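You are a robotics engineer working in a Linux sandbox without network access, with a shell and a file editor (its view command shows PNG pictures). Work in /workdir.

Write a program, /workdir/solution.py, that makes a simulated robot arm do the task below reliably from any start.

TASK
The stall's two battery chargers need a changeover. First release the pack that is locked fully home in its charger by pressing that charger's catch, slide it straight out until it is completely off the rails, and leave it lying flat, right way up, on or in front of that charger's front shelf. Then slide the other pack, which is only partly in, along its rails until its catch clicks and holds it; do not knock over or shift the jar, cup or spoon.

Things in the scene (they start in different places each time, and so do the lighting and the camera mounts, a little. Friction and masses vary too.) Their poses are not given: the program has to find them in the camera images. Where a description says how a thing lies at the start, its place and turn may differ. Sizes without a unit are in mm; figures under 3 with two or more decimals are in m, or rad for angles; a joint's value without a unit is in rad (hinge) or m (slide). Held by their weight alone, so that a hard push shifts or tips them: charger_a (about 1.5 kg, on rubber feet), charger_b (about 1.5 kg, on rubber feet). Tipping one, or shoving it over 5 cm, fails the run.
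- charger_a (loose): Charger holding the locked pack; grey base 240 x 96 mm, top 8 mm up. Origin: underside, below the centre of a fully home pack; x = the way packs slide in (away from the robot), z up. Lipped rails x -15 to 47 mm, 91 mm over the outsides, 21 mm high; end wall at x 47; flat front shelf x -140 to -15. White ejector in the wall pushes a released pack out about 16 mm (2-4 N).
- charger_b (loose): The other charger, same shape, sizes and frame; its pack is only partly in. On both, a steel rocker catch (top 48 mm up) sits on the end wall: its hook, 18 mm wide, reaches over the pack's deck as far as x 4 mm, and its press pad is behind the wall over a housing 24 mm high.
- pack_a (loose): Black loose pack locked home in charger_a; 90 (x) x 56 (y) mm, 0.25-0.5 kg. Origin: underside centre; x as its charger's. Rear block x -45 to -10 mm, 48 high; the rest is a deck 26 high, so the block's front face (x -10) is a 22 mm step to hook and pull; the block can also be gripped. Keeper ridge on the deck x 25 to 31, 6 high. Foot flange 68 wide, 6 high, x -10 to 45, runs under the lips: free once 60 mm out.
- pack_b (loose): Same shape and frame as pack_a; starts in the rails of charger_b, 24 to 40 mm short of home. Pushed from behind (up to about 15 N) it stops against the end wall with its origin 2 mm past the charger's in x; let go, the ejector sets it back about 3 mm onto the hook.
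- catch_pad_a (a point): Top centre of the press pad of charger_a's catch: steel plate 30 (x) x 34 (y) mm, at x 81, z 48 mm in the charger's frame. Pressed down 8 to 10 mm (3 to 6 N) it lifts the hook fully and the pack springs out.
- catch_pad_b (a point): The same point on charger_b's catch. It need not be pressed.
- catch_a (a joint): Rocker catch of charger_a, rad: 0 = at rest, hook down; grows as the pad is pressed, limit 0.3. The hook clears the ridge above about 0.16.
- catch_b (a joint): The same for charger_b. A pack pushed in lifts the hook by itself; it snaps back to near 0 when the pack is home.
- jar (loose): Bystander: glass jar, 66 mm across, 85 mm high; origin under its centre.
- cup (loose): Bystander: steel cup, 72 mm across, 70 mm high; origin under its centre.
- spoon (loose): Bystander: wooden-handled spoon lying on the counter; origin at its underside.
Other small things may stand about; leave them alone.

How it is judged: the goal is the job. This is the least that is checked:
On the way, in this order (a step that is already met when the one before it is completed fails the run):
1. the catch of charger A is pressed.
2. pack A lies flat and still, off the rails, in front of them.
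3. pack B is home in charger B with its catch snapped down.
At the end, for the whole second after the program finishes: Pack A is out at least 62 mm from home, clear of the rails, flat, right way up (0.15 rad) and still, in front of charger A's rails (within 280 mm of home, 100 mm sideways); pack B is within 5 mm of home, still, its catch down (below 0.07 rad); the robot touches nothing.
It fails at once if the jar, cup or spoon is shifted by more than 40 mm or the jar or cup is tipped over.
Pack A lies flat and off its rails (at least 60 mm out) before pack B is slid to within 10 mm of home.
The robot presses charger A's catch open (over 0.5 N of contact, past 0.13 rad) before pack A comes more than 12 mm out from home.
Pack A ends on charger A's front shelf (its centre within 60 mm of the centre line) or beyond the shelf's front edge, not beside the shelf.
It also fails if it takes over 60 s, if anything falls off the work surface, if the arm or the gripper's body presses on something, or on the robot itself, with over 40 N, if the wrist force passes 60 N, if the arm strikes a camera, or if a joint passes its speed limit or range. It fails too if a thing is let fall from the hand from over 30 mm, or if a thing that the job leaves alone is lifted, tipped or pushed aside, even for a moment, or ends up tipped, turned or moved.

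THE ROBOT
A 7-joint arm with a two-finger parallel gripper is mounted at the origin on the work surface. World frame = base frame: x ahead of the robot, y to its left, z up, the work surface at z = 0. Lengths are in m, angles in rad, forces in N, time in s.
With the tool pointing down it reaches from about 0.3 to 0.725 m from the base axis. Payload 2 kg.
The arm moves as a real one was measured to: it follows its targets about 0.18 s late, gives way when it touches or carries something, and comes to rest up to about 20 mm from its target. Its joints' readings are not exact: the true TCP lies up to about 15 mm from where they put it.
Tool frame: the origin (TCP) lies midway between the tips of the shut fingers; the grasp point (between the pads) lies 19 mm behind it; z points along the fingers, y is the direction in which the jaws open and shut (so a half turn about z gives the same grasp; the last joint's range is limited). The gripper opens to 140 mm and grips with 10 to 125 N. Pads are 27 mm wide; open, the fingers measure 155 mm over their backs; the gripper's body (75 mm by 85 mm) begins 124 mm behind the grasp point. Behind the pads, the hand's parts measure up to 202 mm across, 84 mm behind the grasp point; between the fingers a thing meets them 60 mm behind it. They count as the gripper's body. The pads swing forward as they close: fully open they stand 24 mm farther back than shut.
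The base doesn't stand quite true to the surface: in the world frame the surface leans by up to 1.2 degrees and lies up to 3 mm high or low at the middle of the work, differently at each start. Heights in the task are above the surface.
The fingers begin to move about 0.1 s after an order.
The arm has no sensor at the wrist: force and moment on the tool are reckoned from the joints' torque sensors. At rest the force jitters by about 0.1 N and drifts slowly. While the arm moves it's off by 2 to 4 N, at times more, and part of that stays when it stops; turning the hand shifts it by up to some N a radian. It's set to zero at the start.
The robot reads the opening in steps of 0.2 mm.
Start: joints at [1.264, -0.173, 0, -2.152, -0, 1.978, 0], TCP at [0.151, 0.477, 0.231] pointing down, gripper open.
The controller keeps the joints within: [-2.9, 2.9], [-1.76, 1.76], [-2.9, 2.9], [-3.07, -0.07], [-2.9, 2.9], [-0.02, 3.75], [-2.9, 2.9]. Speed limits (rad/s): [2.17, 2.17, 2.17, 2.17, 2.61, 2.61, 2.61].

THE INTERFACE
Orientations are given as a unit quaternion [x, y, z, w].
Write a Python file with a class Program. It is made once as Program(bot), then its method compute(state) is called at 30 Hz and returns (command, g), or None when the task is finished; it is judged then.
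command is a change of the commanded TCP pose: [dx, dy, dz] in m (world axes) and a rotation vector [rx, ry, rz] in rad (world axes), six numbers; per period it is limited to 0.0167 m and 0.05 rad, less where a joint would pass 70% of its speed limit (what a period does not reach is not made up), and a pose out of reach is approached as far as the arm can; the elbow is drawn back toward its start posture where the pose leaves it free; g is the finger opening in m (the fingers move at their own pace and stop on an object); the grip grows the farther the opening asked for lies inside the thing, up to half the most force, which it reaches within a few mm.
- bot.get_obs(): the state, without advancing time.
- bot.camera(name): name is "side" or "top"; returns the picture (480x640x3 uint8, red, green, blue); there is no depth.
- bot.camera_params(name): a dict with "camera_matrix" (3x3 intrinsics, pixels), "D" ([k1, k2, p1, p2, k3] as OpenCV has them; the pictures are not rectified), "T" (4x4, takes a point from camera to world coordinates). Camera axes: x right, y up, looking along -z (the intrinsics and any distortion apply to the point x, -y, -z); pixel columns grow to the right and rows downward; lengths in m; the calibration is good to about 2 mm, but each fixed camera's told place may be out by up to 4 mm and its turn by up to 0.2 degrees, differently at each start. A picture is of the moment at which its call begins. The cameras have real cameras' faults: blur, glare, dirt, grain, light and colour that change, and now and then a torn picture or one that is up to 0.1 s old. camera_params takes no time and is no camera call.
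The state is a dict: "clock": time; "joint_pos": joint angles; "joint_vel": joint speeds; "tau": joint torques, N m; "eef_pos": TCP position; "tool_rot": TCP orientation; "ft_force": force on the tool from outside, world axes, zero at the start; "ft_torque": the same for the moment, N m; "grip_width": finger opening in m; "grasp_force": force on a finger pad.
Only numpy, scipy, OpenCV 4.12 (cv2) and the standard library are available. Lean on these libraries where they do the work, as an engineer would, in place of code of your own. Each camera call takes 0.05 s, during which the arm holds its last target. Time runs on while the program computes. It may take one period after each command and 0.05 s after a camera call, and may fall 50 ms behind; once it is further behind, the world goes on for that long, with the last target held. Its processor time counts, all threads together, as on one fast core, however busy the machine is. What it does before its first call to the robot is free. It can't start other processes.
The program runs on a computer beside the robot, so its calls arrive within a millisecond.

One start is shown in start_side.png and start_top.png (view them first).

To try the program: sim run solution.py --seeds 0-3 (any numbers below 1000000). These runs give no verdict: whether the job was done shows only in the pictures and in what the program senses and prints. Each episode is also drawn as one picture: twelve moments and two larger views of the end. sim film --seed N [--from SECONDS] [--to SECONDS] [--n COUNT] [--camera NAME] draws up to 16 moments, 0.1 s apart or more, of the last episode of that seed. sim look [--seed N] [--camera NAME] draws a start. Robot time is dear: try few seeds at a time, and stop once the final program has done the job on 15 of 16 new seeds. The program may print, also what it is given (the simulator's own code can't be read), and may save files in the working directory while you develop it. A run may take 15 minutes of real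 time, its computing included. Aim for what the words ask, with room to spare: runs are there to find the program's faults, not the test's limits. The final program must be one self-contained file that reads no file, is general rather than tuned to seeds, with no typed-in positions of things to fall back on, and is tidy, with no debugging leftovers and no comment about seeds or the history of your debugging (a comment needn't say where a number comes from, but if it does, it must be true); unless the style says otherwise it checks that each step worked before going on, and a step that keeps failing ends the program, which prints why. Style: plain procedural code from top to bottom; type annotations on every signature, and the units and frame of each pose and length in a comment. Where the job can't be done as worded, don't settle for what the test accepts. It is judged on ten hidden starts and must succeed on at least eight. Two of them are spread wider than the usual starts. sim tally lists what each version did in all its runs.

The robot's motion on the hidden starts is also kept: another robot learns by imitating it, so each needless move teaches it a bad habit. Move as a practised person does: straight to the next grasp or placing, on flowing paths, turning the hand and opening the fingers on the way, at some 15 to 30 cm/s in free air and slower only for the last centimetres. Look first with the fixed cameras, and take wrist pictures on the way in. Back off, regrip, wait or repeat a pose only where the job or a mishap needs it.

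View /workdir/start_side.png

View /workdir/start_top.png

```bash
cd /workdir; ls -la; sim --help; sim run --help; sim look --help; sim film --help; nproc; python3 -V
```

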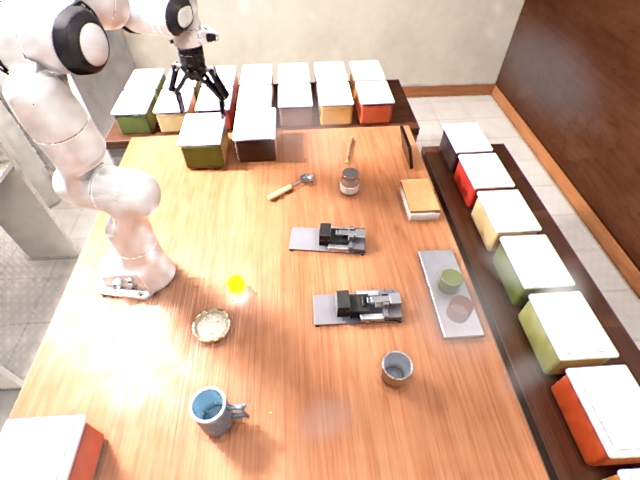

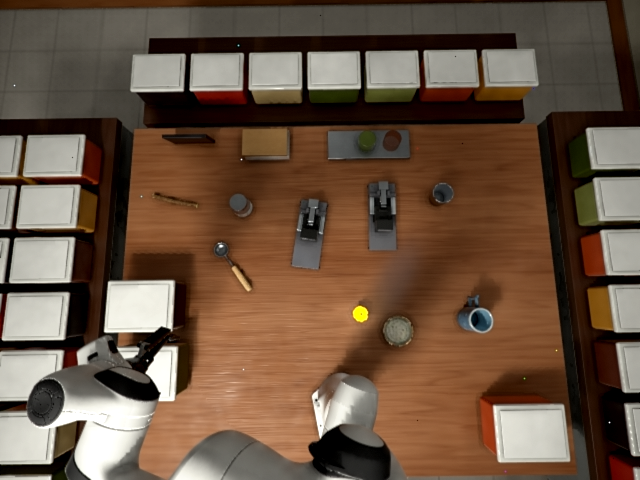

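```text
total 708
drwxr-xr-x  3 agent agent   4096 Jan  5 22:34 .
drwxr-xr-x 23 root  root    4096 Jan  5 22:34 ..
drwxr-xr-x  2 agent agent   4096 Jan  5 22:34 pics
-rw-r--r--  1 agent agent 357127 Jan  1  1970 start_side.png
-rw-r--r--  1 agent agent 349540 Jan  1  1970 start_top.png
usage: sim [-h] {run,look,film,tally} ...

positional arguments:
  {run,look,film,tally}

options:
  -h, --help            show this help message and exit
usage: sim run [-h] [--seeds SEEDS] [--film] program

positional arguments:
  program

options:
  -h, --help     show this help message and exit
  --seeds SEEDS
  --film
usage: sim look [-h] [--seed SEED] [--camera CAMERA]

options:
  -h, --help       show this help message and exit
  --seed SEED
  --camera CAMERA
usage: sim film [-h] [--seed SEED] [--from START] [--to STOP] [--n N]
                [--camera CAMERA]

options:
  -h, --help       show this help message and exit
  --seed SEED
  --from START
  --to STOP
  --n N
  --camera CAMERA
4
Python 3.13.15
```

```bash
cd /workdir; mkdir -p data; cat > grab.py <<'E'
import numpy as np, pickle, time, os
class Program:
    def __init__(s,bot):
        s.bot=bot
    def compute(s,st):
        b=s.bot
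        d={'st':st,'p':{n:b.camera_params(n) for n in('side','top')},'im':{n:[b.camera(n) for _ in range(4)] for n in('side','top')}}
        k=int(abs(d['p']['top']['T'][0][3])*1e7)%100000
        pickle.dump(d,open(f'/workdir/data/g_{k}.pkl','wb'))
        print(k); print(st); print(d['p'])
        return None
E
sim run grab.py --seeds 0-1; sim look --seed 2; ls pics data; sim tally
```

```text
seed 0: ran (1.7 s)
  peaks (forces smoothed over 0.04 s; joint_speed as a share of its limit): {'wrist_N': 0.05, 'joint_speed': 0.0}
  printed:
    15501
    {'clock': 0.0, 'joint_pos': array([ 1.26399770e+00, -1.71826251e-01,  4.73543039e-06, -2.15348677e+00,
           -1.57011305e-07,  1.97847888e+00,  4.42229460e-06]), 'joint_vel': array([-1.11901734e-03, -5.16297135e-04, -8.64884315e-04,  6.11883273e-05,
            3.29641140e-04,  1.78350060e-03,  2.75877553e-04]), 'tau': array([ -0.12246925, -26.32810321,  -0.26572288,  24.153982  ,
             0.64136233,   2.60618432,   0.04114879]), 'eef_pos': array([0.15073951, 0.47582457, 0.22957219]), 'tool_rot': array([ 0.80684717,  0.59075808, -0.00128326,  0.00094018]), 'ft_force': array([0., 0., 0.]), 'ft_torque': array([-0.00429144, -0.00277586, -0.006455  ]), 'grasp_force': 0.0, 'grip_width': 0.139957}
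    {'side': {'camera_matrix': array([[388.57,   0.  , 314.81],
           [  0.  , 388.52, 244.15],
           [  0.  ,   0.  ,   1.  ]]), 'D': array([-0.04981,  0.05189, -0.00034,  0.00079, -0.01515]), 'T': array([[ 0.99900856,  0.02890957, -0.03385468,  0.46855648],
           [-0.04418671,  0.73658212, -0.67490319, -0.73912414],
           [ 0.00542559,  0.67572998,  0.73712926,  0.90003514],
           [ 0.        ,  0.        ,  0.        ,  1.        ]])}, 'top': {'camera_matrix': array([[349.34666667,   0.        , 323.38      ],
           [  0.        , 349.34666667, 243.48666667],
           [  0.        ,   0.        ,   1.        ]]), 'D': array([0., 0., 0., 0., 0.]), 'T': array([[-0.0058807 ,  0.98407981, -0.17762982,  0.30155017],
           [-0.99994068, -0.00741543, -0.00797741,  0.01715331],
           [-0.00916761,  0.17757237,  0.98406504,  1.18553885],
           [ 0.        ,  0.        ,  0.        ,  1.        ]])}}
seed 1: ran (1.7 s)
  peaks (forces smoothed over 0.04 s; joint_speed as a share of its limit): {'wrist_N': 0.05, 'joint_speed': 0.0}
  printed:
    61098
    {'clock': 0.0, 'joint_pos': array([ 1.26400040e+00, -1.71828362e-01,  6.20653393e-07, -2.15348856e+00,
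            4.58912574e-07,  1.97848940e+00, -1.06044969e-06]), 'joint_vel': array([-1.05844472e-03,  9.63330410e-05,  1.04348922e-03,  1.79599551e-03,
            7.44942607e-04,  9.11605778e-04,  5.41351325e-04]), 'tau': array([ -0.44034633, -25.81861941,  -0.62107759,  24.28205702,
             0.6612206 ,   2.65830376,   0.04207729]), 'eef_pos': array([0.15074086, 0.47582744, 0.22957331]), 'tool_rot': array([ 0.80684603,  0.59075965, -0.00127927,  0.00093646]), 'ft_force': array([0., 0., 0.]), 'ft_torque': array([ 0.00636986, -0.01457394,  0.00431185]), 'grasp_force': 0.0, 'grip_width': 0.139957}
    {'side': {'camera_matrix': array([[388.57,   0.  , 314.81],
           [  0.  , 388.52, 244.15],
           [  0.  ,   0.  ,   1.  ]]), 'D': array([-0.04981,  0.05189, -0.00034,  0.00079, -0.01515]), 'T': array([[ 0.99695822,  0.07550121, -0.01933597,  0.48300862],
           [-0.06953043,  0.74952013, -0.6583199 , -0.71351088],
           [-0.03521125,  0.65766187,  0.75248989,  0.92118868],
           [ 0.        ,  0.        ,  0.        ,  1.        ]])}, 'top': {'camera_matrix': array([[349.34666667,   0.        , 323.38      ],
           [  0.        , 349.34666667, 243.48666667],
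           [  0.        ,   0.        ,   1.        ]]), 'D': array([0., 0., 0., 0., 0.]), 'T': array([[-0.01995276,  0.98528219, -0.16976716,  0.30610985],
           [-0.99979947, -0.01995242,  0.00170817,  0.04149251],
           [-0.00170424,  0.1697672 ,  0.98548272,  1.20881607],
           [ 0.        ,  0.        ,  0.        ,  1.        ]])}}
2 run
picture: /workdir/pics/look_1.png
data:
g_15501.pkl
g_61098.pkl

pics:
look_1.png
version 1, grab.py: 2 runs, on seeds 0-1; peak wrist force 0 N, highest fall 0 mm, largest shift of a thing to be left alone 0 mm
The program as it stands hasn't run.
```

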